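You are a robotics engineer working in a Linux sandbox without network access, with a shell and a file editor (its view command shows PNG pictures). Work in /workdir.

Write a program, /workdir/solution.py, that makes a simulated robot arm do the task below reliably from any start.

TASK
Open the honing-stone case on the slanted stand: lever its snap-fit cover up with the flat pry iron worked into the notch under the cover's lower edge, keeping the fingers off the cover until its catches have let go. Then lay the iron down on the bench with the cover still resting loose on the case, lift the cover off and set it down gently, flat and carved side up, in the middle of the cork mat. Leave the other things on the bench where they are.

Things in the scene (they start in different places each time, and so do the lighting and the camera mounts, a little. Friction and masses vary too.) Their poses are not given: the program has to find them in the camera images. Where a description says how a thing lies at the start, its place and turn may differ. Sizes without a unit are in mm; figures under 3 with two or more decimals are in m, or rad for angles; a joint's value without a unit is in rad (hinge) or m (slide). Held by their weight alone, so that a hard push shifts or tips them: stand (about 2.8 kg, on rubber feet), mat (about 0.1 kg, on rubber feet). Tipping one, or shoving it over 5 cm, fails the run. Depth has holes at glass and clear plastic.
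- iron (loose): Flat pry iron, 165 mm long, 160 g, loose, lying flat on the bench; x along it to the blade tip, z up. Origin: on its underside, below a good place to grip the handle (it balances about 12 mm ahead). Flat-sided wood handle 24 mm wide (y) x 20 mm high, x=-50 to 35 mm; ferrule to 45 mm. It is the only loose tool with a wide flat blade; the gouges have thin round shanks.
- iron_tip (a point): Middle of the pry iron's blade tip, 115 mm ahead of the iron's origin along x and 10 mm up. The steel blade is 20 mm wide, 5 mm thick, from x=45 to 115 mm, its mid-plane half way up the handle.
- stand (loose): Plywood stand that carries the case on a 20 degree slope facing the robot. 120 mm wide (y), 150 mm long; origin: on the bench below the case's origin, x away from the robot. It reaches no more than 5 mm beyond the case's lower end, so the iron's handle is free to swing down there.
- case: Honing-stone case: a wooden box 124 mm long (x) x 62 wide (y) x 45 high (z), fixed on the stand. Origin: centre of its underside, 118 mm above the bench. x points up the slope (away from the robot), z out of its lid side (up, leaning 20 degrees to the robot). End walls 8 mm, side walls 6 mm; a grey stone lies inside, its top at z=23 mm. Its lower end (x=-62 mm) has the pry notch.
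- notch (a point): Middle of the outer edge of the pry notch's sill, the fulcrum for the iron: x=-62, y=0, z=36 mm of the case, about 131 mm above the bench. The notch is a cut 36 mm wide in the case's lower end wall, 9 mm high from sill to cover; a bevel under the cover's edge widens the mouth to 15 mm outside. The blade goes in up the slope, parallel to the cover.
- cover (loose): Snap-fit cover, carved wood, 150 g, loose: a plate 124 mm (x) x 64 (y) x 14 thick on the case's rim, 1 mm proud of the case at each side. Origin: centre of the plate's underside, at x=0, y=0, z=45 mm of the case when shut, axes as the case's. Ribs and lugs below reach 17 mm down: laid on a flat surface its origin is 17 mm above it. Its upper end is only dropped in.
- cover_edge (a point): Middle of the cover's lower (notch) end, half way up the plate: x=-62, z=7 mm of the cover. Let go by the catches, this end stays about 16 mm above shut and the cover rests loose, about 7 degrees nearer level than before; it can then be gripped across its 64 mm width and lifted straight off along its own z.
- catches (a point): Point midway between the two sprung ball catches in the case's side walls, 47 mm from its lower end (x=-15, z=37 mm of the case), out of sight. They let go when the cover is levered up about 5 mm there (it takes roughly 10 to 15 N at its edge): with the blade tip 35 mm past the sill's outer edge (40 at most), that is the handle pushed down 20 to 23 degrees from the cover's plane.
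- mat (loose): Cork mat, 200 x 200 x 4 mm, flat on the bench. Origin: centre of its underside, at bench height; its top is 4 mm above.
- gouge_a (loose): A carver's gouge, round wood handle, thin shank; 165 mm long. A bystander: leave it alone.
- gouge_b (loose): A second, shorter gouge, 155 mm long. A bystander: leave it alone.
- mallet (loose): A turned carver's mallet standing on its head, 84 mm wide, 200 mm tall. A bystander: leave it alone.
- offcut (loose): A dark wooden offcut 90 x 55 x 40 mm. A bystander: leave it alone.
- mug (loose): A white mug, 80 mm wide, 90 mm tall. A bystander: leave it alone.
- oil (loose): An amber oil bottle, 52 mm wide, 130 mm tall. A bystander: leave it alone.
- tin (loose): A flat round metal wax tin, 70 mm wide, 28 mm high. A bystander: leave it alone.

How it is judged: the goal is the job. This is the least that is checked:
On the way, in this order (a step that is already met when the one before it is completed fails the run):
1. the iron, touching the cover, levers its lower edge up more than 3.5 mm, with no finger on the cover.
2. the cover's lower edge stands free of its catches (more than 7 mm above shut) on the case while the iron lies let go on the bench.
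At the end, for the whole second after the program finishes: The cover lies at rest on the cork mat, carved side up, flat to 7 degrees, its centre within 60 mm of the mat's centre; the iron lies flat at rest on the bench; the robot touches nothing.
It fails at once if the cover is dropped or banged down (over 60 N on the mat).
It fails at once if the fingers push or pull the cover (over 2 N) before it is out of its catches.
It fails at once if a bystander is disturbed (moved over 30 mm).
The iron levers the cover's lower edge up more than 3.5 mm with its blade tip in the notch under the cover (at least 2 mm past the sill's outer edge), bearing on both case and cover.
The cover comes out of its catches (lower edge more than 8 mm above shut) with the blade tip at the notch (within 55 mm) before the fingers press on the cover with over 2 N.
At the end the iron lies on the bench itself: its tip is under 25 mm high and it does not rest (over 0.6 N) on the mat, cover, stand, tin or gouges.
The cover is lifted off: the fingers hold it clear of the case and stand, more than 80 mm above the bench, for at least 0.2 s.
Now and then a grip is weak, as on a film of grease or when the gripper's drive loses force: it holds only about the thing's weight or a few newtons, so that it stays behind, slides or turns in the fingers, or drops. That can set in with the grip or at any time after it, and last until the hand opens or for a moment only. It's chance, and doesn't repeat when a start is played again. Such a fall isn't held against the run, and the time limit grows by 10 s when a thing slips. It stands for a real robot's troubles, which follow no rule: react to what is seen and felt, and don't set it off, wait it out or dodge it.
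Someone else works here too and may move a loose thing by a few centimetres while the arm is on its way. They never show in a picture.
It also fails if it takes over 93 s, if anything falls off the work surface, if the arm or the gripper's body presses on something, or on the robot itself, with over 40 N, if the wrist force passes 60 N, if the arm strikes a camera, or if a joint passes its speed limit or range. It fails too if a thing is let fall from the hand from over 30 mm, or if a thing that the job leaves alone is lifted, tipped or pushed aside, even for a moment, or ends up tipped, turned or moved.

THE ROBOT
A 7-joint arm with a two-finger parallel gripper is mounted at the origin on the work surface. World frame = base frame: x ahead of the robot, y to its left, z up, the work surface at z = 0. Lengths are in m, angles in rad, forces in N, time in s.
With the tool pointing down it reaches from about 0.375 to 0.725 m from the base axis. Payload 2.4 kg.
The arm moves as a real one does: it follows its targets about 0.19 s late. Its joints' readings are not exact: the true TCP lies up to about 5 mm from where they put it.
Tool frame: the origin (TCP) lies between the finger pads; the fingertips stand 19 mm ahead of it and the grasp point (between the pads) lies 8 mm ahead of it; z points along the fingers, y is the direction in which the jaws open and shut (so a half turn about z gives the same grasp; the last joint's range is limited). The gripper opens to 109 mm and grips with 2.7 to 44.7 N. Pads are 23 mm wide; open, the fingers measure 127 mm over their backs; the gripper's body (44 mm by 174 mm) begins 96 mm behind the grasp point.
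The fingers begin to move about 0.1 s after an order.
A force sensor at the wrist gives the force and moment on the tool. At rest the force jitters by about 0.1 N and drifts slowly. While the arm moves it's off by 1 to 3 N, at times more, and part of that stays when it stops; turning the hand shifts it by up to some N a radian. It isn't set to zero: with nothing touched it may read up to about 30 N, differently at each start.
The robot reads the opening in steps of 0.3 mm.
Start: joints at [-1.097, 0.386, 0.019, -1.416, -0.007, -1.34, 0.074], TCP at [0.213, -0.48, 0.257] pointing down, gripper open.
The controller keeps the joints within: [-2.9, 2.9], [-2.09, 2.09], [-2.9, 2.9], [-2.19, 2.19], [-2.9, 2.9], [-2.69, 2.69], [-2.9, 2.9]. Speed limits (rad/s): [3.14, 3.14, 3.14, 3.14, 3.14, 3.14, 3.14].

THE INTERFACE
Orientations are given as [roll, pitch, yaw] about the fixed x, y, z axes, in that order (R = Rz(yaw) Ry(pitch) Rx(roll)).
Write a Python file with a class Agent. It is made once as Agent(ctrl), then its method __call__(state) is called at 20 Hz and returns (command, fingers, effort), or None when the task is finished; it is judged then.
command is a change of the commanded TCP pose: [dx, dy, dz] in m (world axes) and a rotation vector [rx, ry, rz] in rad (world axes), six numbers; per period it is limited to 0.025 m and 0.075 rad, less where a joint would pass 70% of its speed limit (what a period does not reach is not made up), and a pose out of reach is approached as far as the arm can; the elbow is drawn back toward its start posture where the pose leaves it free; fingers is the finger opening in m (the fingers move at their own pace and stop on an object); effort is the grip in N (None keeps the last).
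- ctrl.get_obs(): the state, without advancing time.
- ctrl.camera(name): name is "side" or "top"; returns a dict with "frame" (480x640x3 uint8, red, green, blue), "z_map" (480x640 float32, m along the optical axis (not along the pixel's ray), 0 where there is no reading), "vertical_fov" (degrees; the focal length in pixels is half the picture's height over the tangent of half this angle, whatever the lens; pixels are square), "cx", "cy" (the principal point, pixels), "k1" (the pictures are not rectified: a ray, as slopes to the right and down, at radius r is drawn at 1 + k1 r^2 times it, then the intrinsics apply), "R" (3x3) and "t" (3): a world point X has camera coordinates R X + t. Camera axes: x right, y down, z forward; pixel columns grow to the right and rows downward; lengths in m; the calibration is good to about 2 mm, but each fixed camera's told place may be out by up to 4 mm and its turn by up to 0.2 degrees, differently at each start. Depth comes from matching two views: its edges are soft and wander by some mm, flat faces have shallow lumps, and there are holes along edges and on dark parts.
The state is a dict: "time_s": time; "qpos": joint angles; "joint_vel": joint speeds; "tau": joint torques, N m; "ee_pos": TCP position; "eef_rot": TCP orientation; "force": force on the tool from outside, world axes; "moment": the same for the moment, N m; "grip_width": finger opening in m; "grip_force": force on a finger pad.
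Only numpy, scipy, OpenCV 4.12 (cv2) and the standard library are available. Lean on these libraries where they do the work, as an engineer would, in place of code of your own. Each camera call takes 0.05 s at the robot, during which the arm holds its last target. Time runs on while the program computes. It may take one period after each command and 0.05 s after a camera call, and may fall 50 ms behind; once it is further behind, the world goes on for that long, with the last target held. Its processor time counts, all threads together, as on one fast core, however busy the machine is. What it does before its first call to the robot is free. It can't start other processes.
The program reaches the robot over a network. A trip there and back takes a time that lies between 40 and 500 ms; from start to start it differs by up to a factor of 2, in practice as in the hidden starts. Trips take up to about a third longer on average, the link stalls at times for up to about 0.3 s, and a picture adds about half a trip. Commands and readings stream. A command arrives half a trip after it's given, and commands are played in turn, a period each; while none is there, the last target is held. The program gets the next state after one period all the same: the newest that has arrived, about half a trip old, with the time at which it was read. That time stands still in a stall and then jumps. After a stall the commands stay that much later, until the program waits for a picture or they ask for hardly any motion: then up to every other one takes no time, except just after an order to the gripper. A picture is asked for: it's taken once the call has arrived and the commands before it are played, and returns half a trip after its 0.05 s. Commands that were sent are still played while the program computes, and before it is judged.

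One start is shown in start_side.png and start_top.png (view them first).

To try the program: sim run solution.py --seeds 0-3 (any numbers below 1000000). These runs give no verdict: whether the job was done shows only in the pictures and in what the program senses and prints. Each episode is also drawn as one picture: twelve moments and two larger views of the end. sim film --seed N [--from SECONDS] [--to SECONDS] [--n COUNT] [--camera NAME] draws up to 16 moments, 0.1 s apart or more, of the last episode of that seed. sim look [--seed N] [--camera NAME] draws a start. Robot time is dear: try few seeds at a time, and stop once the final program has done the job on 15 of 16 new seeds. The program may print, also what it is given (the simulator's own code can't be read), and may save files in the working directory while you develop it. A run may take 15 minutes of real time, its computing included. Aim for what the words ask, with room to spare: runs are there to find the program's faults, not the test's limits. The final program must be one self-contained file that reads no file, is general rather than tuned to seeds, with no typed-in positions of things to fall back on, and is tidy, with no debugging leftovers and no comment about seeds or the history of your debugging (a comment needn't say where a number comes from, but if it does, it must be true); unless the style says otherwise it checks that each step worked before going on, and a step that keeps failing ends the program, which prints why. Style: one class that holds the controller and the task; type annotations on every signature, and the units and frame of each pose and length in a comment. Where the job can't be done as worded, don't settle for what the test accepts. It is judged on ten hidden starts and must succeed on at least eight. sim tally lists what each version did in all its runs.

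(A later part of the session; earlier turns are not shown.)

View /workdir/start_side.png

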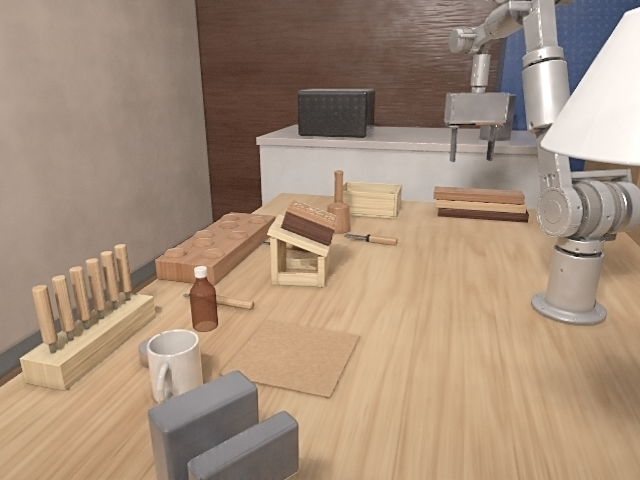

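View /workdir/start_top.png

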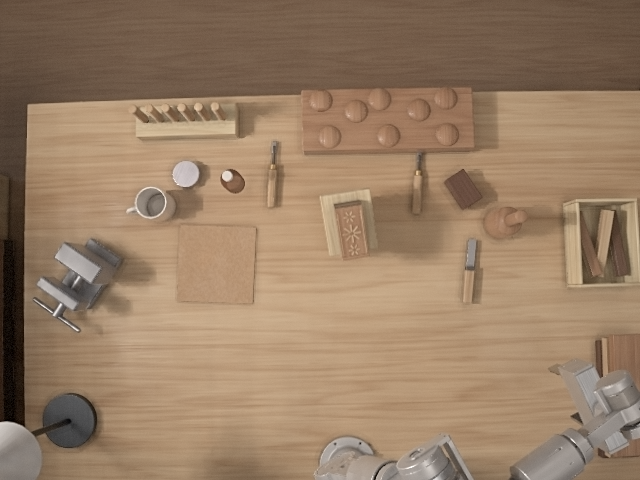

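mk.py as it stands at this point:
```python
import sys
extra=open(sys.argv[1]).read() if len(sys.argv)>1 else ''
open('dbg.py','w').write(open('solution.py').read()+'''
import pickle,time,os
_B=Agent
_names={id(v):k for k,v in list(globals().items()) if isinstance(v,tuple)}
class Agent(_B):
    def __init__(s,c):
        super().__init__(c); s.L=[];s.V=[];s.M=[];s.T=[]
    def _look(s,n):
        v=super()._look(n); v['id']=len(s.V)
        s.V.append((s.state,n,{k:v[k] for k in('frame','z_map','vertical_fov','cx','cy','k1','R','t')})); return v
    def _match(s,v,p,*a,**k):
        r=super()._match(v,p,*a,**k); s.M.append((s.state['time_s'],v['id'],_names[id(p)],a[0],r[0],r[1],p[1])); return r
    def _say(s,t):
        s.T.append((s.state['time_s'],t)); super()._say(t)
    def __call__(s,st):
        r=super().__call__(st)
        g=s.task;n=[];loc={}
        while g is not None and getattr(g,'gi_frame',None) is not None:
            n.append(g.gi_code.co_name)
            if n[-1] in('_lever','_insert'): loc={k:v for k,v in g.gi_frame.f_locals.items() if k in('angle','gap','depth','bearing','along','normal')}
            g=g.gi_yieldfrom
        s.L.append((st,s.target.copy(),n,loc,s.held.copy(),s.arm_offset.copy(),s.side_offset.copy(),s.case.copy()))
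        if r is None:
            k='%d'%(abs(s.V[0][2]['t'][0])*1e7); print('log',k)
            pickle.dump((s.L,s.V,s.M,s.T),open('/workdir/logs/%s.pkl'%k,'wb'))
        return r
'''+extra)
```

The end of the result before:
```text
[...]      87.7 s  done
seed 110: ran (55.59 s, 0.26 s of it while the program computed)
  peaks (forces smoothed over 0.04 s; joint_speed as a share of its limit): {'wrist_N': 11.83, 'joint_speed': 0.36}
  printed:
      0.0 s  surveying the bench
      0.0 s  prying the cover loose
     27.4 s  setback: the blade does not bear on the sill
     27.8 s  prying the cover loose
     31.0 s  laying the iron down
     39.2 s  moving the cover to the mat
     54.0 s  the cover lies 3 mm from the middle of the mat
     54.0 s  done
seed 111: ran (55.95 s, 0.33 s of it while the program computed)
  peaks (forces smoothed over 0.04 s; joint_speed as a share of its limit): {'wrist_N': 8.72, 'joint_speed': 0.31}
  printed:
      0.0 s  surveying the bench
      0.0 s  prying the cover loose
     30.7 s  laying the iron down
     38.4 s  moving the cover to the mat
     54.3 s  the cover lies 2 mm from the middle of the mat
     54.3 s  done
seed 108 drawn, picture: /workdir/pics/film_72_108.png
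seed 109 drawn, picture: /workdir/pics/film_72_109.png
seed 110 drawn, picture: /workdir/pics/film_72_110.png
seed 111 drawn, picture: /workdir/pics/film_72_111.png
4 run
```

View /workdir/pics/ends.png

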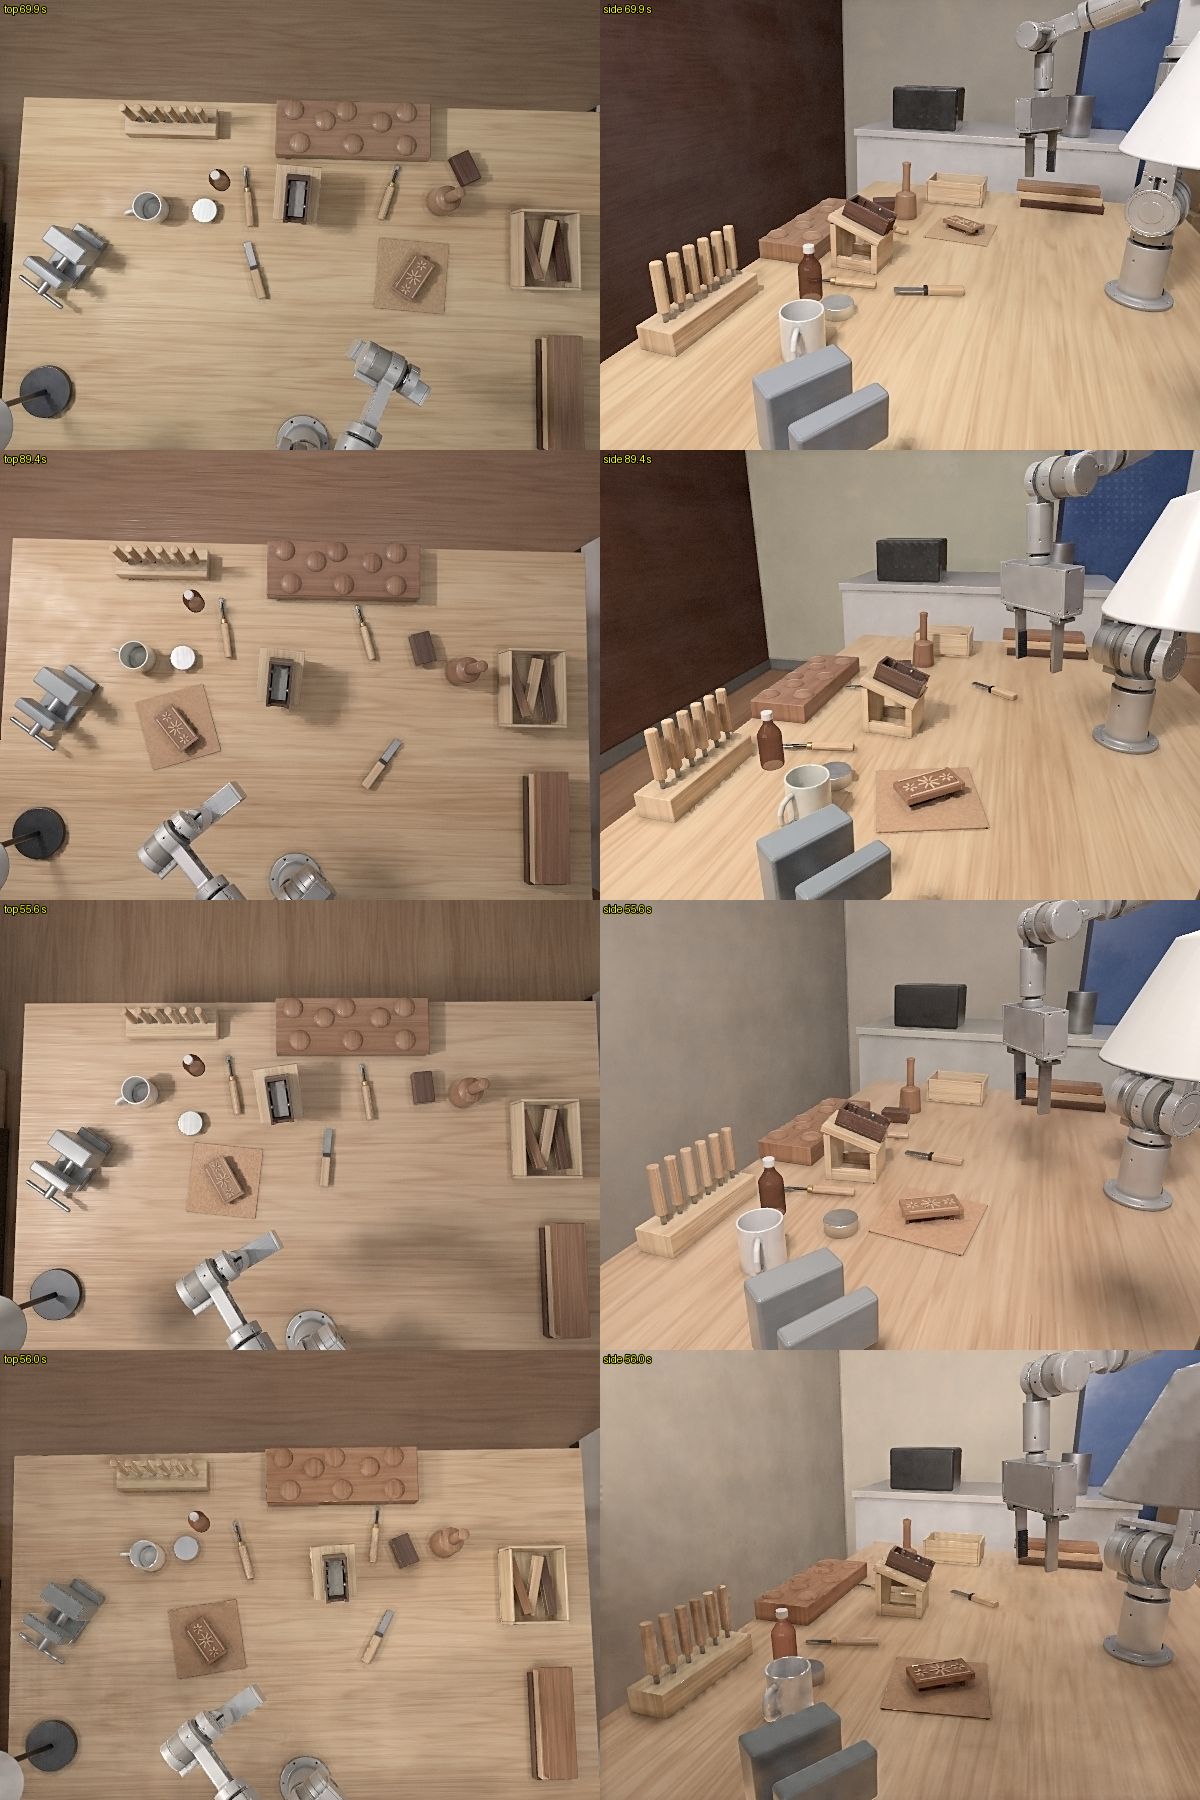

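```bash
cd /workdir && sim film --seed 109 --from 34 --to 72 --n 16 --camera top; sim film --seed 110 --from 22 --to 37 --n 16 --camera side; python3 mk.py && sim run dbg.py --seeds 109-110; cat an.py
```

```text
picture: /workdir/pics/part_3_109.png
picture: /workdir/pics/part_4_110.png
seed 109: ran (89.76 s, 0.69 s of it while the program computed)
  peaks (forces smoothed over 0.04 s; joint_speed as a share of its limit): {'wrist_N': 16.55, 'joint_speed': 0.34}
  printed:
      0.0 s  surveying the bench
      0.0 s  prying the cover loose
     31.1 s  laying the iron down
     38.4 s  setback: the iron does not lie clear on the bench
     38.8 s  laying the iron down
     54.9 s  setback: the iron does not lie clear on the bench
     55.2 s  laying the iron down
     71.0 s  moving the cover to the mat
     87.9 s  the cover lies 4 mm from the middle of the mat
     87.9 s  done
    log 202446
seed 110: ran (55.79 s, 0.25 s of it while the program computed)
  peaks (forces smoothed over 0.04 s; joint_speed as a share of its limit): {'wrist_N': 10.81, 'joint_speed': 0.36}
  printed:
      0.0 s  surveying the bench
      0.0 s  prying the cover loose
     27.5 s  setback: the blade does not bear on the sill
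     27.9 s  prying the cover loose
     31.0 s  laying the iron down
     39.2 s  moving the cover to the mat
     54.1 s  the cover lies 3 mm from the middle of the mat
     54.1 s  done
    log 315458
seed 109 drawn, picture: /workdir/pics/film_74_109.png
seed 110 drawn, picture: /workdir/pics/film_74_110.png
2 run
import pickle,sys,glob,os,numpy as np,cv2
import solution as S
from u import proj
np.set_printoptions(precision=1,suppress=True,linewidth=200)
def load(k=None):
    return pickle.load(open('logs/%s.pkl'%k if k else max(glob.glob('logs/*.pkl'),key=os.path.getmtime),'rb'))
if __name__=='__main__':
    L,V,M,T=load(sys.argv[1] if sys.argv[1]!='-' else None); what=sys.argv[2]
    if 'p' in what:
        last=None
        for st,tg,n,loc,held,ao,so,case in L:
            n=[x for x in n[2:] if x not in('_tick',)]
            if n!=last: print('%.2f'%st['time_s'],'/'.join(n),st['ee_pos']*1e3,st['force']-L[0][0]['force'],'w%.1f g%.0f'%(st['grip_width']*1e3,st['grip_force']),'held',held[:3,3]*1e3,'%.1f'%np.degrees(np.arctan2(-held[2,0],held[0,0])),'ao',ao*1e3,'so',so*1e3); last=n
    if 'm' in what:
        for t,i,n,a,b,sc,e in M: print('%.1f'%t,i,n,'%.2f'%sc,(np.linalg.inv(a)@b)[:2,3]*1e3,'%.1f'%np.degrees(S.yaw_of(np.linalg.inv(a)@b)))
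    if 'f' in what:
        k=0
        for st,tg,n,loc,*_ in L:
            if loc:
                k+=1
                if k%3==0: print('%.2f'%st['time_s'],{a:round(float(np.degrees(b) if a=='angle' else b*1e3 if a in('gap','depth') else b),1) for a,b in loc.items()},np.round(st['moment']-L[0][0]['moment'],2).tolist(),'q4 %.2f q6 %.2f'%tuple(st['qpos'][[3,5]]),'w%.1f'%(st['grip_width']*1e3))
    if 'r' in what:
        t0,t1=map(float,sys.argv[3:5])
        for st,tg,n,loc,*_ in L[::2]:
            if t0<=st['time_s']<=t1: print('%.2f'%st['time_s'],n[-3:],tg[:3,3]*1e3,st['ee_pos']*1e3,st['force']-L[0][0]['force'],np.round(st['moment']-L[0][0]['moment'],2).tolist(),'w%.1f g%.1f'%(st['grip_width']*1e3,st['grip_force']))
    if 'v' in what:
        last={}
        for m in M: last[m[1],m[2]]=m
        ims=[]
        for (i,n),(t,_,_,a,b,sc,e) in last.items():
            c=V[i][2];q=proj(c,S.transform(b,np.array([[e[0],e[2],0],[e[1],e[2],0],[e[1],e[3],0],[e[0],e[3],0],[0,0,0]])))
            h=75 if n=='MAT' else 50;z=300/(2*h);o=np.round(q[:4].mean(0))-h
            im=cv2.warpAffine(c['frame'][...,::-1],np.array([[z,0,-o[0]*z],[0,z,-o[1]*z]]),(300,300),flags=cv2.INTER_CUBIC)
            q=((q-o)*z*16).astype('i4');cv2.polylines(im,[q[:4]],True,(0,255,0),1,cv2.LINE_AA,4);cv2.circle(im,tuple(q[4].tolist()),24,(0,0,255),-1,cv2.LINE_AA,4)
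            cv2.putText(im,'%.1f %s %.2f'%(t,n,sc),(3,15),0,.5,(255,0,0),2);ims.append(im)
        while len(ims)%6: ims.append(0*ims[0])
        cv2.imwrite('pics/a.png',np.vstack([np.hstack(ims[i:i+6]) for i in range(0,len(ims),6)]))
```

```bash
cd /workdir && python3 an.py 202446 pm | cut -c1-220; python3 an.py 202446 v
```

View /workdir/pics/a.png

```bash
cd /workdir && python3 an.py 315458 pmf | cut -c1-220; python3 an.py 315458 r 19 32 | cut -c1-200
```

```text
0.00 _survey [ 214.4 -478.8  254.9] [0. 0. 0.] w108.9 g0 held [0. 0. 0.] -0.0 ao [0. 0. 0.] so [0. 0. 0.]
0.00 _pry_cover/_fetch_iron/_locate_iron/_travel/_move [ 214.4 -478.8  254.9] [0. 0. 0.] w108.9 g0 held [0. 0. 0.] -0.0 ao [0. 0. 0.] so [0. 0. 0.]
2.53 _pry_cover/_fetch_iron/_locate_iron/_travel/_move/_settle [ 323.7 -302.6   98.3] [-0.8 -0.8  0.1] w64.0 g0 held [0. 0. 0.] -0.0 ao [0. 0. 0.] so [0. 0. 0.]
3.14 _pry_cover/_fetch_iron/_pick_iron/_travel/_move [ 328.7 -292.8   87. ] [-0.1 -0.7  0.6] w64.0 g0 held [0. 0. 0.] -0.0 ao [0. 0. 0.] so [0. 0. 0.]
4.45 _pry_cover/_fetch_iron/_pick_iron/_travel/_move/_settle [ 410.9 -290.4   73.3] [-0.4 -0.4 -0.5] w64.0 g0 held [0. 0. 0.] -0.0 ao [0. 0. 0.] so [0. 0. 0.]
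5.04 _pry_cover/_fetch_iron/_pick_iron/_move [ 413.5 -291.8   57.9] [ 0.1 -0.5 -0. ] w64.0 g0 held [0. 0. 0.] -0.0 ao [0. 0. 0.] so [0. 0. 0.]
5.73 _pry_cover/_fetch_iron/_pick_iron/_move/_settle [ 414.5 -291.9   46. ] [ 0.1 -0.3 -0.1] w64.0 g0 held [0. 0. 0.] -0.0 ao [0. 0. 0.] so [0. 0. 0.]
6.31 _pry_cover/_fetch_iron/_pick_iron/_probe [ 413.4 -291.5   30.3] [-0.4 -0.5 -0.2] w64.0 g0 held [0. 0. 0.] -0.0 ao [0. 0. 0.] so [0. 0. 0.]
7.45 _pry_cover/_fetch_iron/_pick_iron/_probe/_back_off [ 413.5 -291.5   25. ] [ 0.1 -0.1  2.2] w64.0 g1 held [0. 0. 0.] -0.0 ao [0. 0. 0.] so [0. 0. 0.]
7.50 _pry_cover/_fetch_iron/_pick_iron/_lift_iron/_move [ 413.5 -291.5   24.9] [0.3 0.4 3.6] w64.0 g1 held [0. 0. 0.] -0.0 ao [0.  0.  2.7] so [0. 0. 0.]
7.75 _pry_cover/_fetch_iron/_pick_iron/_lift_iron/_grip [ 413.5 -291.5   24.7] [-0.2  0.8  6.3] w64.0 g3 held [0. 0. 0.] -0.0 ao [0.  0.  2.7] so [0. 0. 0.]
8.11 _pry_cover/_fetch_iron/_pick_iron/_lift_iron/_grip/_wait [ 413.3 -291.4   25.6] [-0.8 -1.  -0.1] w58.9 g0 held [0. 0. 0.] -0.0 ao [0.  0.  2.7] so [0. 0. 0.]
8.75 _pry_cover/_fetch_iron/_pick_iron/_lift_iron/_move [ 413.5 -291.5   28.1] [ 0.  -0.8 -1.9] w23.7 g44 held [-0.5  0.  31. ] 33.9 ao [0.  0.  2.7] so [0. 0. 0.]
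9.55 _pry_cover/_line_up/_travel/_move [ 400.1 -292.7   55.4] [ 0.3 -0.2 -2.3] w23.7 g44 held [-0.5  0.  31. ] 33.9 ao [0.  0.  2.7] so [0. 0. 0.]
11.56 _pry_cover/_line_up/_travel/_move/_settle [361.9  13.6 109.5] [ 0.8  0.1 -1.2] w23.7 g44 held [-0.5  0.  31. ] 33.9 ao [0.  0.  2.7] so [0. 0. 0.]
12.25 _pry_cover/_line_up/_move_blade/_move [357.5  61.4 114.7] [-0.4 -0.7 -2. ] w23.7 g44 held [-0.4  0.  30.9] 33.9 ao [0.6 8.6 2.7] so [ 3.3 -0.3 -6.2]
14.22 _pry_cover/_line_up/_move_blade/_move/_settle [379.3  69.3 150.9] [-0.2 -0.3 -1.6] w23.7 g44 held [-0.4  0.  30.9] 33.9 ao [0.6 8.6 2.7] so [ 3.3 -0.3 -6.2]
14.67 _pry_cover/_line_up/_probe [383.2  68.1 146.8] [-0.2 -0.9 -1.4] w23.7 g44 held [-0.4  0.  30.9] 33.9 ao [0.6 8.6 2.7] so [ 3.3 -0.3 -6.2]
16.32 _pry_cover/_line_up/_probe/_back_off [385.8  69.  139.3] [-1.  -0.8  0.1] w23.7 g44 held [-0.4  0.  30.9] 33.9 ao [0.6 8.6 2.7] so [ 3.3 -0.3 -6.2]
16.38 _pry_cover/_line_up/_move_blade/_move [385.9  69.  139. ] [-1.7 -0.6  1.3] w23.7 g44 held [ 1.9  0.  29.8] 35.5 ao [0.6 8.6 2.7] so [ 3.3 -0.3 -6.2]
17.68 _pry_cover/_line_up/_move_blade/_move/_settle [370.8  70.9 121. ] [ 0.3 -0.1 -1.9] w23.7 g44 held [ 1.9  0.  29.8] 35.5 ao [0.6 8.6 2.7] so [ 3.3 -0.3 -6.2]
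18.18 _pry_cover/_insert/_mean_force [378.   67.7 117.8] [-0.1 -0.8 -1.6] w23.7 g44 held [ 1.9  0.  29.8] 35.5 ao [0.6 8.6 2.7] so [ 3.3 -0.3 -6.2]
18.38 _pry_cover/_insert [378.1  68.  117.9] [-0.4 -0.6 -1.8] w23.7 g44 held [ 1.9  0.  29.8] 35.5 ao [0.6 8.6 2.7] so [ 3.3 -0.3 -6.2]
21.68 _pry_cover/_insert/_wait [407.3  68.8 128.6] [-0.4 -0.9 -1.9] w23.7 g44 held [ 1.9  0.  29.8] 35.5 ao [0.6 8.6 2.7] so [ 3.3 -0.3 -6.2]
21.98 _pry_cover/_lever/_mean_force [412.3  68.4 130.4] [ 0.2 -0.7 -2.1] w23.7 g44 held [ 1.9  0.  29.8] 35.5 ao [0.6 8.6 2.7] so [ 3.3 -0.3 -6.2]
22.18 _pry_cover/_lever [413.1  68.3 130.7] [ 0.1 -0.8 -1.9] w23.7 g44 held [ 1.9  0.  29.8] 35.5 ao [0.6 8.6 2.7] so [ 3.3 -0.3 -6.2]
27.27 _pry_cover/_lever/_wait [425.1  67.1  98.2] [-3.7 -0.1  0.6] w23.7 g44 held [ 1.9  0.  29.8] 35.5 ao [0.6 8.6 2.7] so [ 3.3 -0.3 -6.2]
27.68 _pry_cover/_withdraw/_move [426.7  67.2  95.8] [-3.4 -0.2 -0.3] w23.7 g44 held [ 1.9  0.  29.8] 35.5 ao [0.6 8.6 2.7] so [ 3.3 -0.3 -6.2]
30.62 _pry_cover/_withdraw/_move/_settle [358.4  72.5  97.1] [-0.9 -0.3 -1.2] w23.7 g44 held [ 1.9  0.  29.8] 35.5 ao [0.6 8.6 2.7] so [ 3.3 -0.3 -6.2]
31.12 _stow_iron/_lay_iron_down/_travel/_move [351.7  73.   94. ] [ 0.3 -0.4 -1.9] w23.7 g44 held [ 1.9  0.  29.8] 35.5 ao [0.6 8.6 2.7] so [ 3.3 -0.3 -6.2]
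32.28 _stow_iron/_lay_iron_down/_travel/_move/_settle [321.2  -8.4  63.1] [-0.6 -1.5 -2.9] w23.7 g44 held [ 1.9  0.  29.8] 35.5 ao [0.6 8.6 2.7] so [ 3.3 -0.3 -6.2]
32.77 _stow_iron/_lay_iron_down/_lower_onto/_mean_force [315.9 -19.5  58.3] [ 0.2 -0.6 -1.9] w23.7 g44 held [ 1.9  0.  29.8] 35.5 ao [0.6 8.6 2.7] so [ 3.3 -0.3 -6.2]
32.98 _stow_iron/_lay_iron_down/_lower_onto/_move [316.  -19.6  58.2] [ 0.4 -0.4 -1.6] w23.7 g44 held [ 1.9  0.  29.8] 35.5 ao [0.6 8.6 2.7] so [ 3.3 -0.3 -6.2]
33.88 _stow_iron/_lay_iron_down/_lower_onto/_move/_settle [315.8 -19.8  38.5] [ 0.4 -1.4 -1.1] w23.7 g44 held [ 1.9  0.  29.8] 35.5 ao [0.6 8.6 2.7] so [ 3.3 -0.3 -6.2]
34.38 _stow_iron/_lay_iron_down/_lower_onto [315.8 -19.8  33.2] [ 0.5 -0.3 -1.6] w23.7 g44 held [ 1.9  0.  29.8] 35.5 ao [0.6 8.6 2.7] so [ 3.3 -0.3 -6.2]
35.68 _stow_iron/_lay_iron_down/_lower_onto/_back_off [315.7 -19.8  26.2] [1.1 0.  2.4] w23.7 g44 held [ 1.9  0.  29.8] 35.5 ao [0.6 8.6 2.7] so [ 3.3 -0.3 -6.2]
35.73 _stow_iron/_lay_iron_down/_lower_onto/_wait [315.6 -19.8  26.2] [ 1.8 -0.   5.1] w23.7 g44 held [ 1.9  0.  29.8] 35.5 ao [0.6 8.6 2.7] so [ 3.3 -0.3 -6.2]
36.03 _stow_iron/_lay_iron_down/_release [315.5 -19.8  26.2] [ 2.3 -0.6  5.8] w23.7 g44 held [ 1.9  0.  29.8] 35.5 ao [0.6 8.6 2.7] so [ 3.3 -0.3 -6.2]
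36.48 _stow_iron/_search/_stand_back/_move [315.3 -18.2  26.8] [ 0.1 -0.7  0.2] w56.6 g0 held [ 1.9  0.  29.8] 35.5 ao [0.6 8.6 2.7] so [ 3.3 -0.3 -6.2]
37.83 _stow_iron/_search/_stand_back/_move/_settle [302.1 -16.6 243.3] [-0.8 -0.   0. ] w64.0 g0 held [ 1.9  0.  29.8] 35.5 ao [0.6 8.6 2.7] so [ 3.3 -0.3 -6.2]
38.38 _wait [299.3 -18.  259.9] [-0.  -0.2  0. ] w64.0 g0 held [ 1.9  0.  29.8] 35.5 ao [0.6 8.6 2.7] so [ 3.3 -0.3 -6.2]
38.82 _stow_iron/_fetch_iron/_locate_iron/_travel/_move [299.3 -17.5 260. ] [ 0.2 -0.3 -0.2] w64.0 g0 held [ 1.9  0.  29.8] 35.5 ao [0.6 8.6 2.7] so [ 3.3 -0.3 -6.2]
39.79 _stow_iron/_fetch_iron/_locate_iron/_travel/_move/_settle [258.8 -21.9 248.8] [-0.1 -2.2 -0.5] w64.0 g0 held [ 1.9  0.  29.8] 35.5 ao [0.6 8.6 2.7] so [ 3.3 -0.3 -6.2]
40.29 _stow_iron/_fetch_iron/_pick_iron/_travel/_move [233.3 -24.3 240.2] [ 0.2 -0.3 -0.3] w64.0 g0 held [ 1.9  0.  29.8] 35.5 ao [0.6 8.6 2.7] so [ 3.3 -0.3 -6.2]
42.09 _stow_iron/_fetch_iron/_pick_iron/_travel/_move/_settle [317.9 -24.3 148.5] [-0.5 -1.4  0.4] w64.0 g0 held [ 1.9  0.  29.8] 35.5 ao [0.6 8.6 2.7] so [ 3.3 -0.3 -6.2]
42.84 _stow_iron/_fetch_iron/_pick_iron/_move [315.  -25.7  57.5] [ 0.5 -0.1  0.5] w64.0 g0 held [ 1.9  0.  29.8] 35.5 ao [0.6 8.6 2.7] so [ 3.3 -0.3 -6.2]
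43.59 _stow_iron/_fetch_iron/_pick_iron/_move/_settle [314.6 -25.7  46.5] [-0.1 -0.8  0.1] w64.0 g0 held [ 1.9  0.  29.8] 35.5 ao [0.6 8.6 2.7] so [ 3.3 -0.3 -6.2]
44.19 _stow_iron/_fetch_iron/_pick_iron/_probe [314.6 -25.8  30. ] [ 0.2 -0.8  0.4] w64.0 g0 held [ 1.9  0.  29.8] 35.5 ao [0.6 8.6 2.7] so [ 3.3 -0.3 -6.2]
45.59 _stow_iron/_fetch_iron/_pick_iron/_probe/_back_off [314.5 -25.8  23.6] [ 1.4 -0.6  3.9] w64.0 g2 held [ 1.9  0.  29.8] 35.5 ao [0.6 8.6 2.7] so [ 3.3 -0.3 -6.2]
45.63 _stow_iron/_fetch_iron/_pick_iron/_lift_iron/_move [314.5 -25.8  23.5] [ 1.7 -0.4  6.1] w64.0 g3 held [ 1.9  0.  29.8] 35.5 ao [0.6 8.6 1.4] so [ 3.3 -0.3 -6.2]
45.88 _stow_iron/_fetch_iron/_pick_iron/_lift_iron/_grip [314.5 -25.7  23.2] [ 6.1 -0.5 14.8] w64.0 g7 held [ 1.9  0.  29.8] 35.5 ao [0.6 8.6 1.4] so [ 3.3 -0.3 -6.2]
46.29 _stow_iron/_fetch_iron/_pick_iron/_lift_iron/_grip/_wait [314.1 -25.6  24.3] [ 0.2 -0.8 -0.9] w58.9 g0 held [ 1.9  0.  29.8] 35.5 ao [0.6 8.6 1.4] so [ 3.3 -0.3 -6.2]
46.94 _stow_iron/_fetch_iron/_pick_iron/_lift_iron/_move [314.6 -25.3  26.5] [ 0.1 -0.1 -2. ] w23.7 g44 held [ 0.4  0.  30. ] 34.0 ao [0.6 8.6 1.4] so [ 3.3 -0.3 -6.2]
47.75 _stow_iron/_lay_iron_down/_travel/_move [294.7 -25.2  63.1] [-0.7  0.4 -2.5] w23.7 g44 held [ 0.4  0.  30. ] 34.0 ao [0.6 8.6 1.4] so [ 3.3 -0.3 -6.2]
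48.69 _stow_iron/_lay_iron_down/_travel/_move/_settle [ 311.2 -115.6   67.2] [-0.7 -1.6 -1.5] w23.7 g44 held [ 0.4  0.  30. ] 34.0 ao [0.6 8.6 1.4] so [ 3.3 -0.3 -6.2]
49.24 _stow_iron/_lay_iron_down/_lower_onto/_mean_force [ 315.5 -124.6   56.7] [-0.1 -0.7 -1.7] w23.7 g44 held [ 0.4  0.  30. ] 34.0 ao [0.6 8.6 1.4] so [ 3.3 -0.3 -6.2]
49.42 _stow_iron/_lay_iron_down/_lower_onto/_move [ 315.9 -124.8   56.3] [-0.  -0.3 -1.7] w23.7 g44 held [ 0.4  0.  30. ] 34.0 ao [0.6 8.6 1.4] so [ 3.3 -0.3 -6.2]
50.35 _stow_iron/_lay_iron_down/_lower_onto/_move/_settle [ 315.3 -124.9   36.8] [-0.  -0.5 -2.1] w23.7 g44 held [ 0.4  0.  30. ] 34.0 ao [0.6 8.6 1.4] so [ 3.3 -0.3 -6.2]
50.84 _stow_iron/_lay_iron_down/_lower_onto [ 315.3 -124.8   31.5] [ 0.2 -0.1 -1.8] w23.7 g44 held [ 0.4  0.  30. ] 34.0 ao [0.6 8.6 1.4] so [ 3.3 -0.3 -6.2]
52.04 _stow_iron/_lay_iron_down/_lower_onto/_back_off [ 315.1 -124.8   26. ] [ 1.5 -0.4  3.2] w23.7 g44 held [ 0.4  0.  30. ] 34.0 ao [0.6 8.6 1.4] so [ 3.3 -0.3 -6.2]
52.09 _stow_iron/_lay_iron_down/_lower_onto/_wait [ 315.1 -124.8   26. ] [ 1.7 -0.6  6.1] w23.7 g44 held [ 0.4  0.  30. ] 34.0 ao [0.6 8.6 1.4] so [ 3.3 -0.3 -6.2]
52.39 _stow_iron/_lay_iron_down/_release [ 314.8 -124.6   26. ] [ 1.9 -1.6  9.7] w23.7 g44 held [ 0.4  0.  30. ] 34.0 ao [0.6 8.6 1.4] so [ 3.3 -0.3 -6.2]
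52.90 _stow_iron/_search/_stand_back/_move [ 314.7 -123.2   26.1] [-0.5 -0.5 -0.1] w54.1 g0 held [ 0.4  0.  30. ] 34.0 ao [0.6 8.6 1.4] so [ 3.3 -0.3 -6.2]
54.25 _stow_iron/_search/_stand_back/_move/_settle [ 287.1 -112.1  235.4] [-0.6 -0.2  1.7] w64.0 g0 held [ 0.4  0.  30. ] 34.0 ao [0.6 8.6 1.4] so [ 3.3 -0.3 -6.2]
54.85 _wait [ 278.7 -109.5  260. ] [-0.3 -0.5 -0.3] w64.0 g0 held [ 0.4  0.  30. ] 34.0 ao [0.6 8.6 1.4] so [ 3.3 -0.3 -6.2]
55.25 _stow_iron/_fetch_iron/_locate_iron/_travel/_move [ 278.8 -109.2  260. ] [-0.2 -0.1  0. ] w64.0 g0 held [ 0.4  0.  30. ] 34.0 ao [0.6 8.6 1.4] so [ 3.3 -0.3 -6.2]
56.05 _stow_iron/_fetch_iron/_locate_iron/_travel/_move/_settle [ 272.5 -111.2  256.7] [ 0.3 -0.1  0.2] w64.0 g0 held [ 0.4  0.  30. ] 34.0 ao [0.6 8.6 1.4] so [ 3.3 -0.3 -6.2]
56.70 _stow_iron/_fetch_iron/_pick_iron/_travel/_move [ 233.  -127.8  240.2] [ 0.2 -0.4  0.1] w64.0 g0 held [ 0.4  0.  30. ] 34.0 ao [0.6 8.6 1.4] so [ 3.3 -0.3 -6.2]
58.13 _stow_iron/_fetch_iron/_pick_iron/_travel/_move/_settle [ 293.2 -130.   106.4] [-1.6  0.1  1.1] w64.0 g0 held [ 0.4  0.  30. ] 34.0 ao [0.6 8.6 1.4] so [ 3.3 -0.3 -6.2]
58.83 _stow_iron/_fetch_iron/_pick_iron/_move [ 314.3 -131.8   57.5] [ 0.2 -0.5  0.2] w64.0 g0 held [ 0.4  0.  30. ] 34.0 ao [0.6 8.6 1.4] so [ 3.3 -0.3 -6.2]
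59.59 _stow_iron/_fetch_iron/_pick_iron/_move/_settle [ 314.7 -132.1   47. ] [0.8 0.1 0.2] w64.0 g0 held [ 0.4  0.  30. ] 34.0 ao [0.6 8.6 1.4] so [ 3.3 -0.3 -6.2]
60.17 _stow_iron/_fetch_iron/_pick_iron/_probe [ 314.2 -131.9   30. ] [ 0.3 -0.7  0. ] w64.0 g0 held [ 0.4  0.  30. ] 34.0 ao [0.6 8.6 1.4] so [ 3.3 -0.3 -6.2]
61.53 _stow_iron/_fetch_iron/_pick_iron/_probe/_back_off [ 314.1 -131.9   23.9] [ 1.3 -0.1  2.3] w64.0 g1 held [ 0.4  0.  30. ] 34.0 ao [0.6 8.6 1.4] so [ 3.3 -0.3 -6.2]
61.59 _stow_iron/_fetch_iron/_pick_iron/_lift_iron/_move [ 314.2 -131.9   23.7] [ 1.4 -0.6  4.6] w64.0 g2 held [ 0.4  0.  30. ] 34.0 ao [0.6 8.6 1.5] so [ 3.3 -0.3 -6.2]
61.83 _stow_iron/_fetch_iron/_pick_iron/_lift_iron/_grip [ 314.1 -131.8   23.4] [ 4.2 -1.6 12.9] w64.0 g6 held [ 0.4  0.  30. ] 34.0 ao [0.6 8.6 1.5] so [ 3.3 -0.3 -6.2]
62.23 _stow_iron/_fetch_iron/_pick_iron/_lift_iron/_grip/_wait [ 313.9 -131.4   24.2] [ 0.1 -0.5 -0.4] w61.7 g0 held [ 0.4  0.  30. ] 34.0 ao [0.6 8.6 1.5] so [ 3.3 -0.3 -6.2]
62.88 _stow_iron/_fetch_iron/_pick_iron/_lift_iron/_move [ 314.3 -131.3   26.7] [ 0.  -0.4 -2. ] w23.7 g44 held [ 0.8  0.  29.7] 34.0 ao [0.6 8.6 1.5] so [ 3.3 -0.3 -6.2]
63.68 _stow_iron/_lay_iron_down/_travel/_move [ 296.5 -125.6   61.5] [-1.2  0.2 -1.8] w23.7 g44 held [ 0.8  0.  29.7] 34.0 ao [0.6 8.6 1.5] so [ 3.3 -0.3 -6.2]
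64.59 _stow_iron/_lay_iron_down/_travel/_move/_settle [ 308.4 -212.1   59.9] [-0.  -2.  -2.8] w23.7 g44 held [ 0.8  0.  29.7] 34.0 ao [0.6 8.6 1.5] so [ 3.3 -0.3 -6.2]
65.08 _stow_iron/_lay_iron_down/_lower_onto/_mean_force [ 312.9 -227.7   56.9] [-0.4 -0.8 -1.9] w23.7 g44 held [ 0.8  0.  29.7] 34.0 ao [0.6 8.6 1.5] so [ 3.3 -0.3 -6.2]
65.29 _stow_iron/_lay_iron_down/_lower_onto/_move [ 313.1 -228.    56.6] [-0.5 -0.8 -1.9] w23.7 g44 held [ 0.8  0.  29.7] 34.0 ao [0.6 8.6 1.5] so [ 3.3 -0.3 -6.2]
66.23 _stow_iron/_lay_iron_down/_lower_onto/_move/_settle [ 313.  -228.2   41.5] [ 0.1 -0.1 -1.7] w23.7 g44 held [ 0.8  0.  29.7] 34.0 ao [0.6 8.6 1.5] so [ 3.3 -0.3 -6.2]
66.83 _stow_iron/_lay_iron_down/_lower_onto [ 312.9 -228.1   31.8] [ 0.1 -0.2 -1.4] w23.7 g44 held [ 0.8  0.  29.7] 34.0 ao [0.6 8.6 1.5] so [ 3.3 -0.3 -6.2]
68.19 _stow_iron/_lay_iron_down/_lower_onto/_back_off [ 312.7 -228.1   26.3] [ 1.3 -0.6  3.2] w23.7 g44 held [ 0.8  0.  29.7] 34.0 ao [0.6 8.6 1.5] so [ 3.3 -0.3 -6.2]
68.22 _stow_iron/_lay_iron_down/_lower_onto/_wait [ 312.7 -228.1   26.3] [ 1.7 -0.9  4.9] w23.7 g44 held [ 0.8  0.  29.7] 34.0 ao [0.6 8.6 1.5] so [ 3.3 -0.3 -6.2]
68.59 _stow_iron/_lay_iron_down/_release [ 312.4 -227.8   26.2] [ 2.2 -2.3 10.2] w23.7 g44 held [ 0.8  0.  29.7] 34.0 ao [0.6 8.6 1.5] so [ 3.3 -0.3 -6.2]
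69.09 _stow_iron/_search/_stand_back/_move [ 312.6 -226.1   26.3] [-0.3 -0.2  0.6] w58.7 g0 held [ 0.8  0.  29.7] 34.0 ao [0.6 8.6 1.5] so [ 3.3 -0.3 -6.2]
70.47 _stow_iron/_search/_stand_back/_move/_settle [ 257.7 -185.4  236.7] [-0.1 -1.1  0.2] w64.0 g0 held [ 0.8  0.  29.7] 34.0 ao [0.6 8.6 1.5] so [ 3.3 -0.3 -6.2]
70.99 _move_cover/_fetch_cover/_travel/_move [ 241.6 -176.5  260. ] [ 0.2 -0.3  0.2] w64.0 g0 held [ 0.8  0.  29.7] 34.0 ao [0.6 8.6 1.5] so [ 3.3 -0.3 -6.2]
73.30 _move_cover/_fetch_cover/_travel/_move/_settle [465.4  18.8 234.2] [ 0.2 -1.7 -0.4] w100.0 g0 held [ 0.8  0.  29.7] 34.0 ao [0.6 8.6 1.5] so [ 3.3 -0.3 -6.2]
74.09 _move_cover/_fetch_cover/_move [520.7  60.  228.3] [-0.2 -0.4 -0.4] w100.0 g0 held [ 0.8  0.  29.7] 34.0 ao [0.6 8.6 1.5] so [ 3.3 -0.3 -6.2]
75.54 _move_cover/_fetch_cover/_move/_settle [529.1  59.7 191.7] [ 0.8 -0.3 -0.6] w100.0 g0 held [ 0.8  0.  29.7] 34.0 ao [0.6 8.6 1.5] so [ 3.3 -0.3 -6.2]
76.26 _move_cover/_fetch_cover/_grip [529.7  59.3 183.6] [-0.1 -0.5  0.3] w100.0 g0 held [ 0.8  0.  29.7] 34.0 ao [0.6 8.6 1.5] so [ 3.3 -0.3 -6.2]
76.50 _move_cover/_fetch_cover/_grip/_wait [530.4  59.5 184.1] [-0.3 -0.5 -0.2] w95.1 g0 held [ 0.8  0.  29.7] 34.0 ao [0.6 8.6 1.5] so [ 3.3 -0.3 -6.2]
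77.11 _move_cover/_fetch_cover/_move [530.7  58.2 184.4] [-0.4 -1.2  0.7] w63.8 g30 held [-0.1  0.  15.1] 0.0 ao [0.6 8.6 1.5] so [ 3.3 -0.3 -6.2]
78.45 _move_cover/_set_cover_down/_travel/_move [522.1  59.4 223.1] [ 0.2 -0.2 -2.5] w63.8 g30 held [-0.1  0.  15.1] 0.0 ao [0.6 8.6 1.5] so [ 3.3 -0.3 -6.2]
81.05 _move_cover/_set_cover_down/_travel/_move/_settle [413.7 346.9  99.5] [-0.3 -0.7 -1.6] w63.8 g30 held [-0.1  0.  15.1] 0.0 ao [0.6 8.6 1.5] so [ 3.3 -0.3 -6.2]
81.85 _move_cover/_set_cover_down/_lower_onto/_mean_force [412.7 343.2  67.5] [ 0.4 -0.1 -0.9] w63.8 g30 held [-0.1  0.  15.1] 0.0 ao [0.6 8.6 1.5] so [ 3.3 -0.3 -6.2]
82.38 _move_cover/_set_cover_down/_lower_onto/_move [413.3 343.8  67.6] [ 0.4 -0.4 -2. ] w63.8 g30 held [-0.1  0.  15.1] 0.0 ao [0.6 8.6 1.5] so [ 3.3 -0.3 -6.2]
83.29 _move_cover/_set_cover_down/_lower_onto/_move/_settle [413.2 343.7  50.2] [-0.4 -0.3 -1.7] w63.8 g30 held [-0.1  0.  15.1] 0.0 ao [0.6 8.6 1.5] so [ 3.3 -0.3 -6.2]
83.78 _move_cover/_set_cover_down/_lower_onto [413.  343.5  42.7] [-0.   0.1 -0.8] w63.8 g30 held [-0.1  0.  15.1] 0.0 ao [0.6 8.6 1.5] so [ 3.3 -0.3 -6.2]
84.83 _move_cover/_set_cover_down/_lower_onto/_back_off [413.2 343.8  39.5] [ 0.3 -0.5  1. ] w63.8 g30 held [-0.1  0.  15.1] 0.0 ao [0.6 8.6 1.5] so [ 3.3 -0.3 -6.2]
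84.89 _move_cover/_set_cover_down/_lower_onto/_wait [413.3 343.7  39.3] [-0.2 -0.7  2.3] w63.8 g30 held [-0.1  0.  15.1] 0.0 ao [0.6 8.6 1.5] so [ 3.3 -0.3 -6.2]
85.23 _move_cover/_set_cover_down/_release [413.6 344.5  39.6] [ 0.1 -0.8 -0.2] w63.8 g30 held [-0.1  0.  15.1] 0.0 ao [0.6 8.6 1.5] so [ 3.3 -0.3 -6.2]
85.68 _move_cover/_check_cover/_search/_stand_back/_move [414.  345.6  40.7] [ 0.2 -1.1 -0.2] w85.9 g0 held [-0.1  0.  15.1] 0.0 ao [0.6 8.6 1.5] so [ 3.3 -0.3 -6.2]
87.13 _move_cover/_check_cover/_search/_stand_back/_move/_settle [266.  221.6 242.1] [ 1.2 -0.6  0.1] w90.0 g0 held [-0.1  0.  15.1] 0.0 ao [0.6 8.6 1.5] so [ 3.3 -0.3 -6.2]
87.94  [230.8 193.1 260.1] [-0.1 -0.4 -0.1] w90.0 g0 held [-0.1  0.  15.1] 0.0 ao [0.6 8.6 1.5] so [ 3.3 -0.3 -6.2]
0.0 0 CARVING 0.73 [-53.8   5.2] -3.4
0.0 0 CARVING 0.79 [-1.  0.] -1.7
0.0 0 CARVING 0.81 [-0.   0.4] 0.6
0.0 0 MAT 0.90 [-33.6 334.7] 16.9
0.0 0 WHOLE_BLADE 0.95 [  58.2 -280.3] 4.5
0.0 0 WHOLE_BLADE 0.97 [2.  1.1] 2.3
3.1 1 WHOLE_BLADE 0.97 [0. 0.] -0.0
3.1 1 WHOLE_BLADE 0.97 [0. 0.] -0.0
12.2 2 CARVING 0.72 [-57.5   9.5] -3.4
12.2 2 CARVING 0.77 [0. 1.] -1.7
12.2 2 CARVING 0.81 [ 0.  -0.4] 0.6
12.2 3 CASE_SIDE 0.98 [ 1. -7.] -0.0
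12.2 3 CASE_SIDE 0.98 [0. 0.] -0.0
12.2 2 BLADE_END 0.96 [ 2. -9.] -0.0
12.2 2 BLADE_END 0.96 [-0.   0.4] -0.0
27.7 4 COVER_SIDE 0.90 [-2.9  2.2] -2.9
31.1 5 COVER_SIDE 0.91 [-2.9  2.6] -2.0
38.4 6 WHOLE_BLADE 0.96 [-36. -32.] 0.0
38.4 6 WHOLE_BLADE 0.97 [-1.2 -2.9] -4.6
38.4 6 MAT 0.91 [-4.   0.2] -2.3
38.8 7 WHOLE_BLADE 0.96 [-36. -32.] 0.0
38.8 7 WHOLE_BLADE 0.97 [-1.2 -2.9] -4.6
38.8 7 MAT 0.91 [4.  0.2] 2.3
40.3 8 WHOLE_BLADE 0.97 [ 0. -0.] -0.0
40.3 8 WHOLE_BLADE 0.97 [ 0. -0.] -0.0
54.9 9 WHOLE_BLADE 0.96 [ -45.2 -171.8] -22.5
54.9 9 WHOLE_BLADE 0.97 [-0.  1.] 1.1
54.9 9 MAT 0.90 [ 0. -0.] -2.3
55.2 10 WHOLE_BLADE 0.96 [ -45.2 -171.8] -22.5
55.2 10 WHOLE_BLADE 0.97 [-0.  1.] 1.1
55.2 10 MAT 0.90 [0. 0.] 2.3
56.7 11 WHOLE_BLADE 0.97 [ 0. -0.] -0.0
56.7 11 WHOLE_BLADE 0.97 [ 0. -0.] -1.1
71.0 12 WHOLE_BLADE 0.96 [ -61.9 -296.2] -36.0
71.0 12 WHOLE_BLADE 0.97 [0. 1.] -0.0
71.0 12 MAT 0.90 [-4.   0.2] -2.3
71.0 13 CARVING 0.79 [ 0. -0.] -0.0
71.0 13 CARVING 0.81 [0.6 0. ] 0.0
71.0 14 CASE_SIDE 0.98 [ 1. -7.] -0.0
71.0 14 CASE_SIDE 0.98 [0. 0.] -0.0
74.1 15 CASE_SIDE 0.98 [ 1. -7.] -0.0
74.1 15 CASE_SIDE 0.98 [ 0.  -0.3] -0.0
81.8 16 MAT 0.44 [ 0.3 -8. ] 2.3
87.9 17 CARVING 0.27 [30. 58.] -0.0
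87.9 17 CARVING 0.03 [-2.   4.1] 3.4
87.9 17 CARVING 0.71 [0.3 2.8] 39.6
87.9 17 CARVING 0.80 [0.6 0.6] 0.0
87.9 18 MAT 0.80 [0. 0.] 2.3
```

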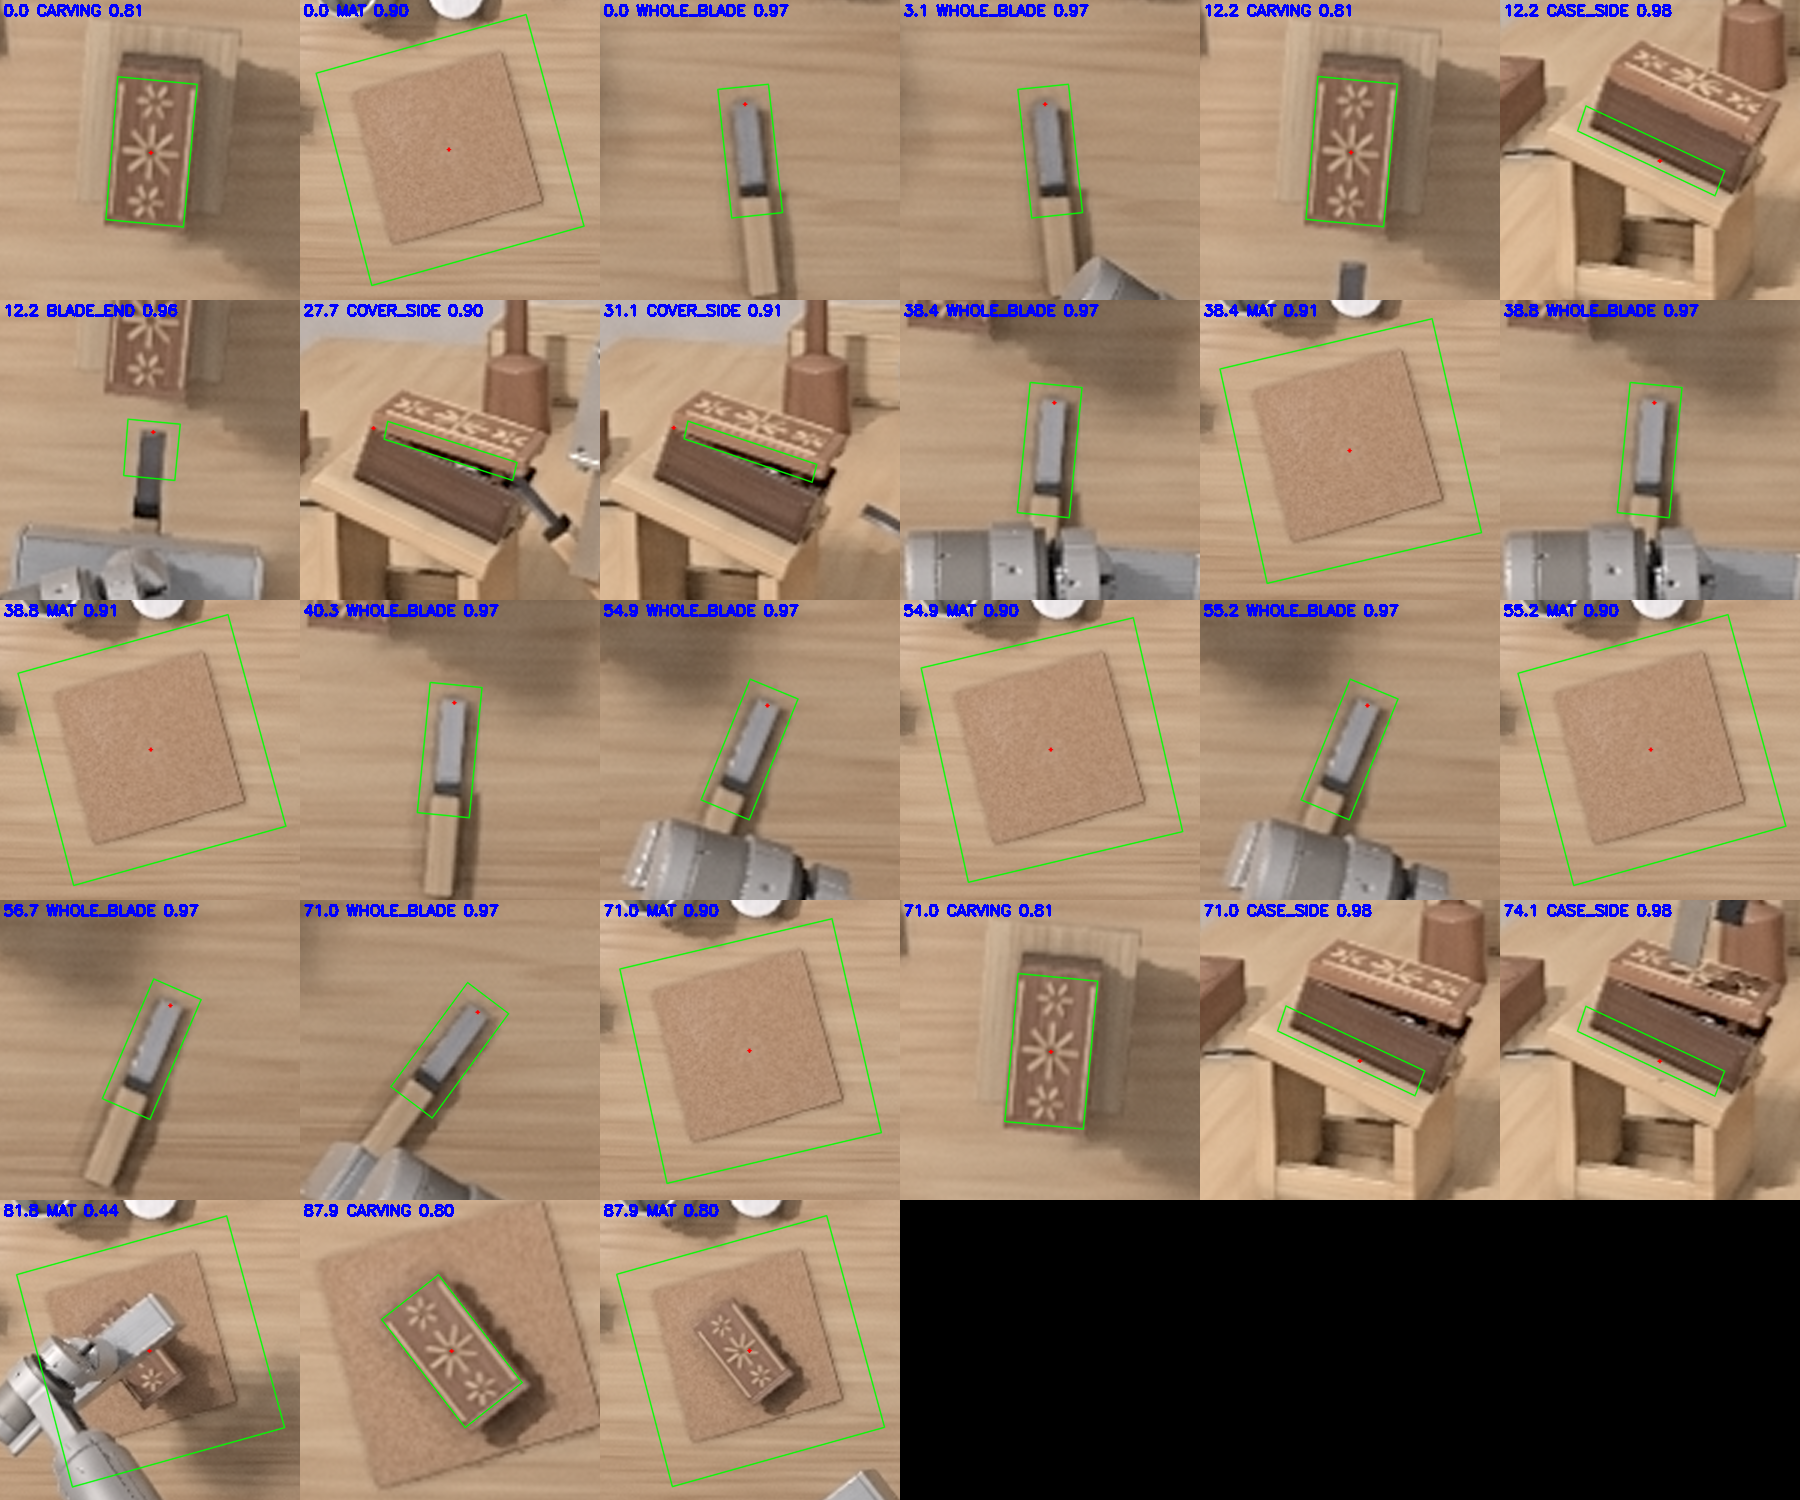

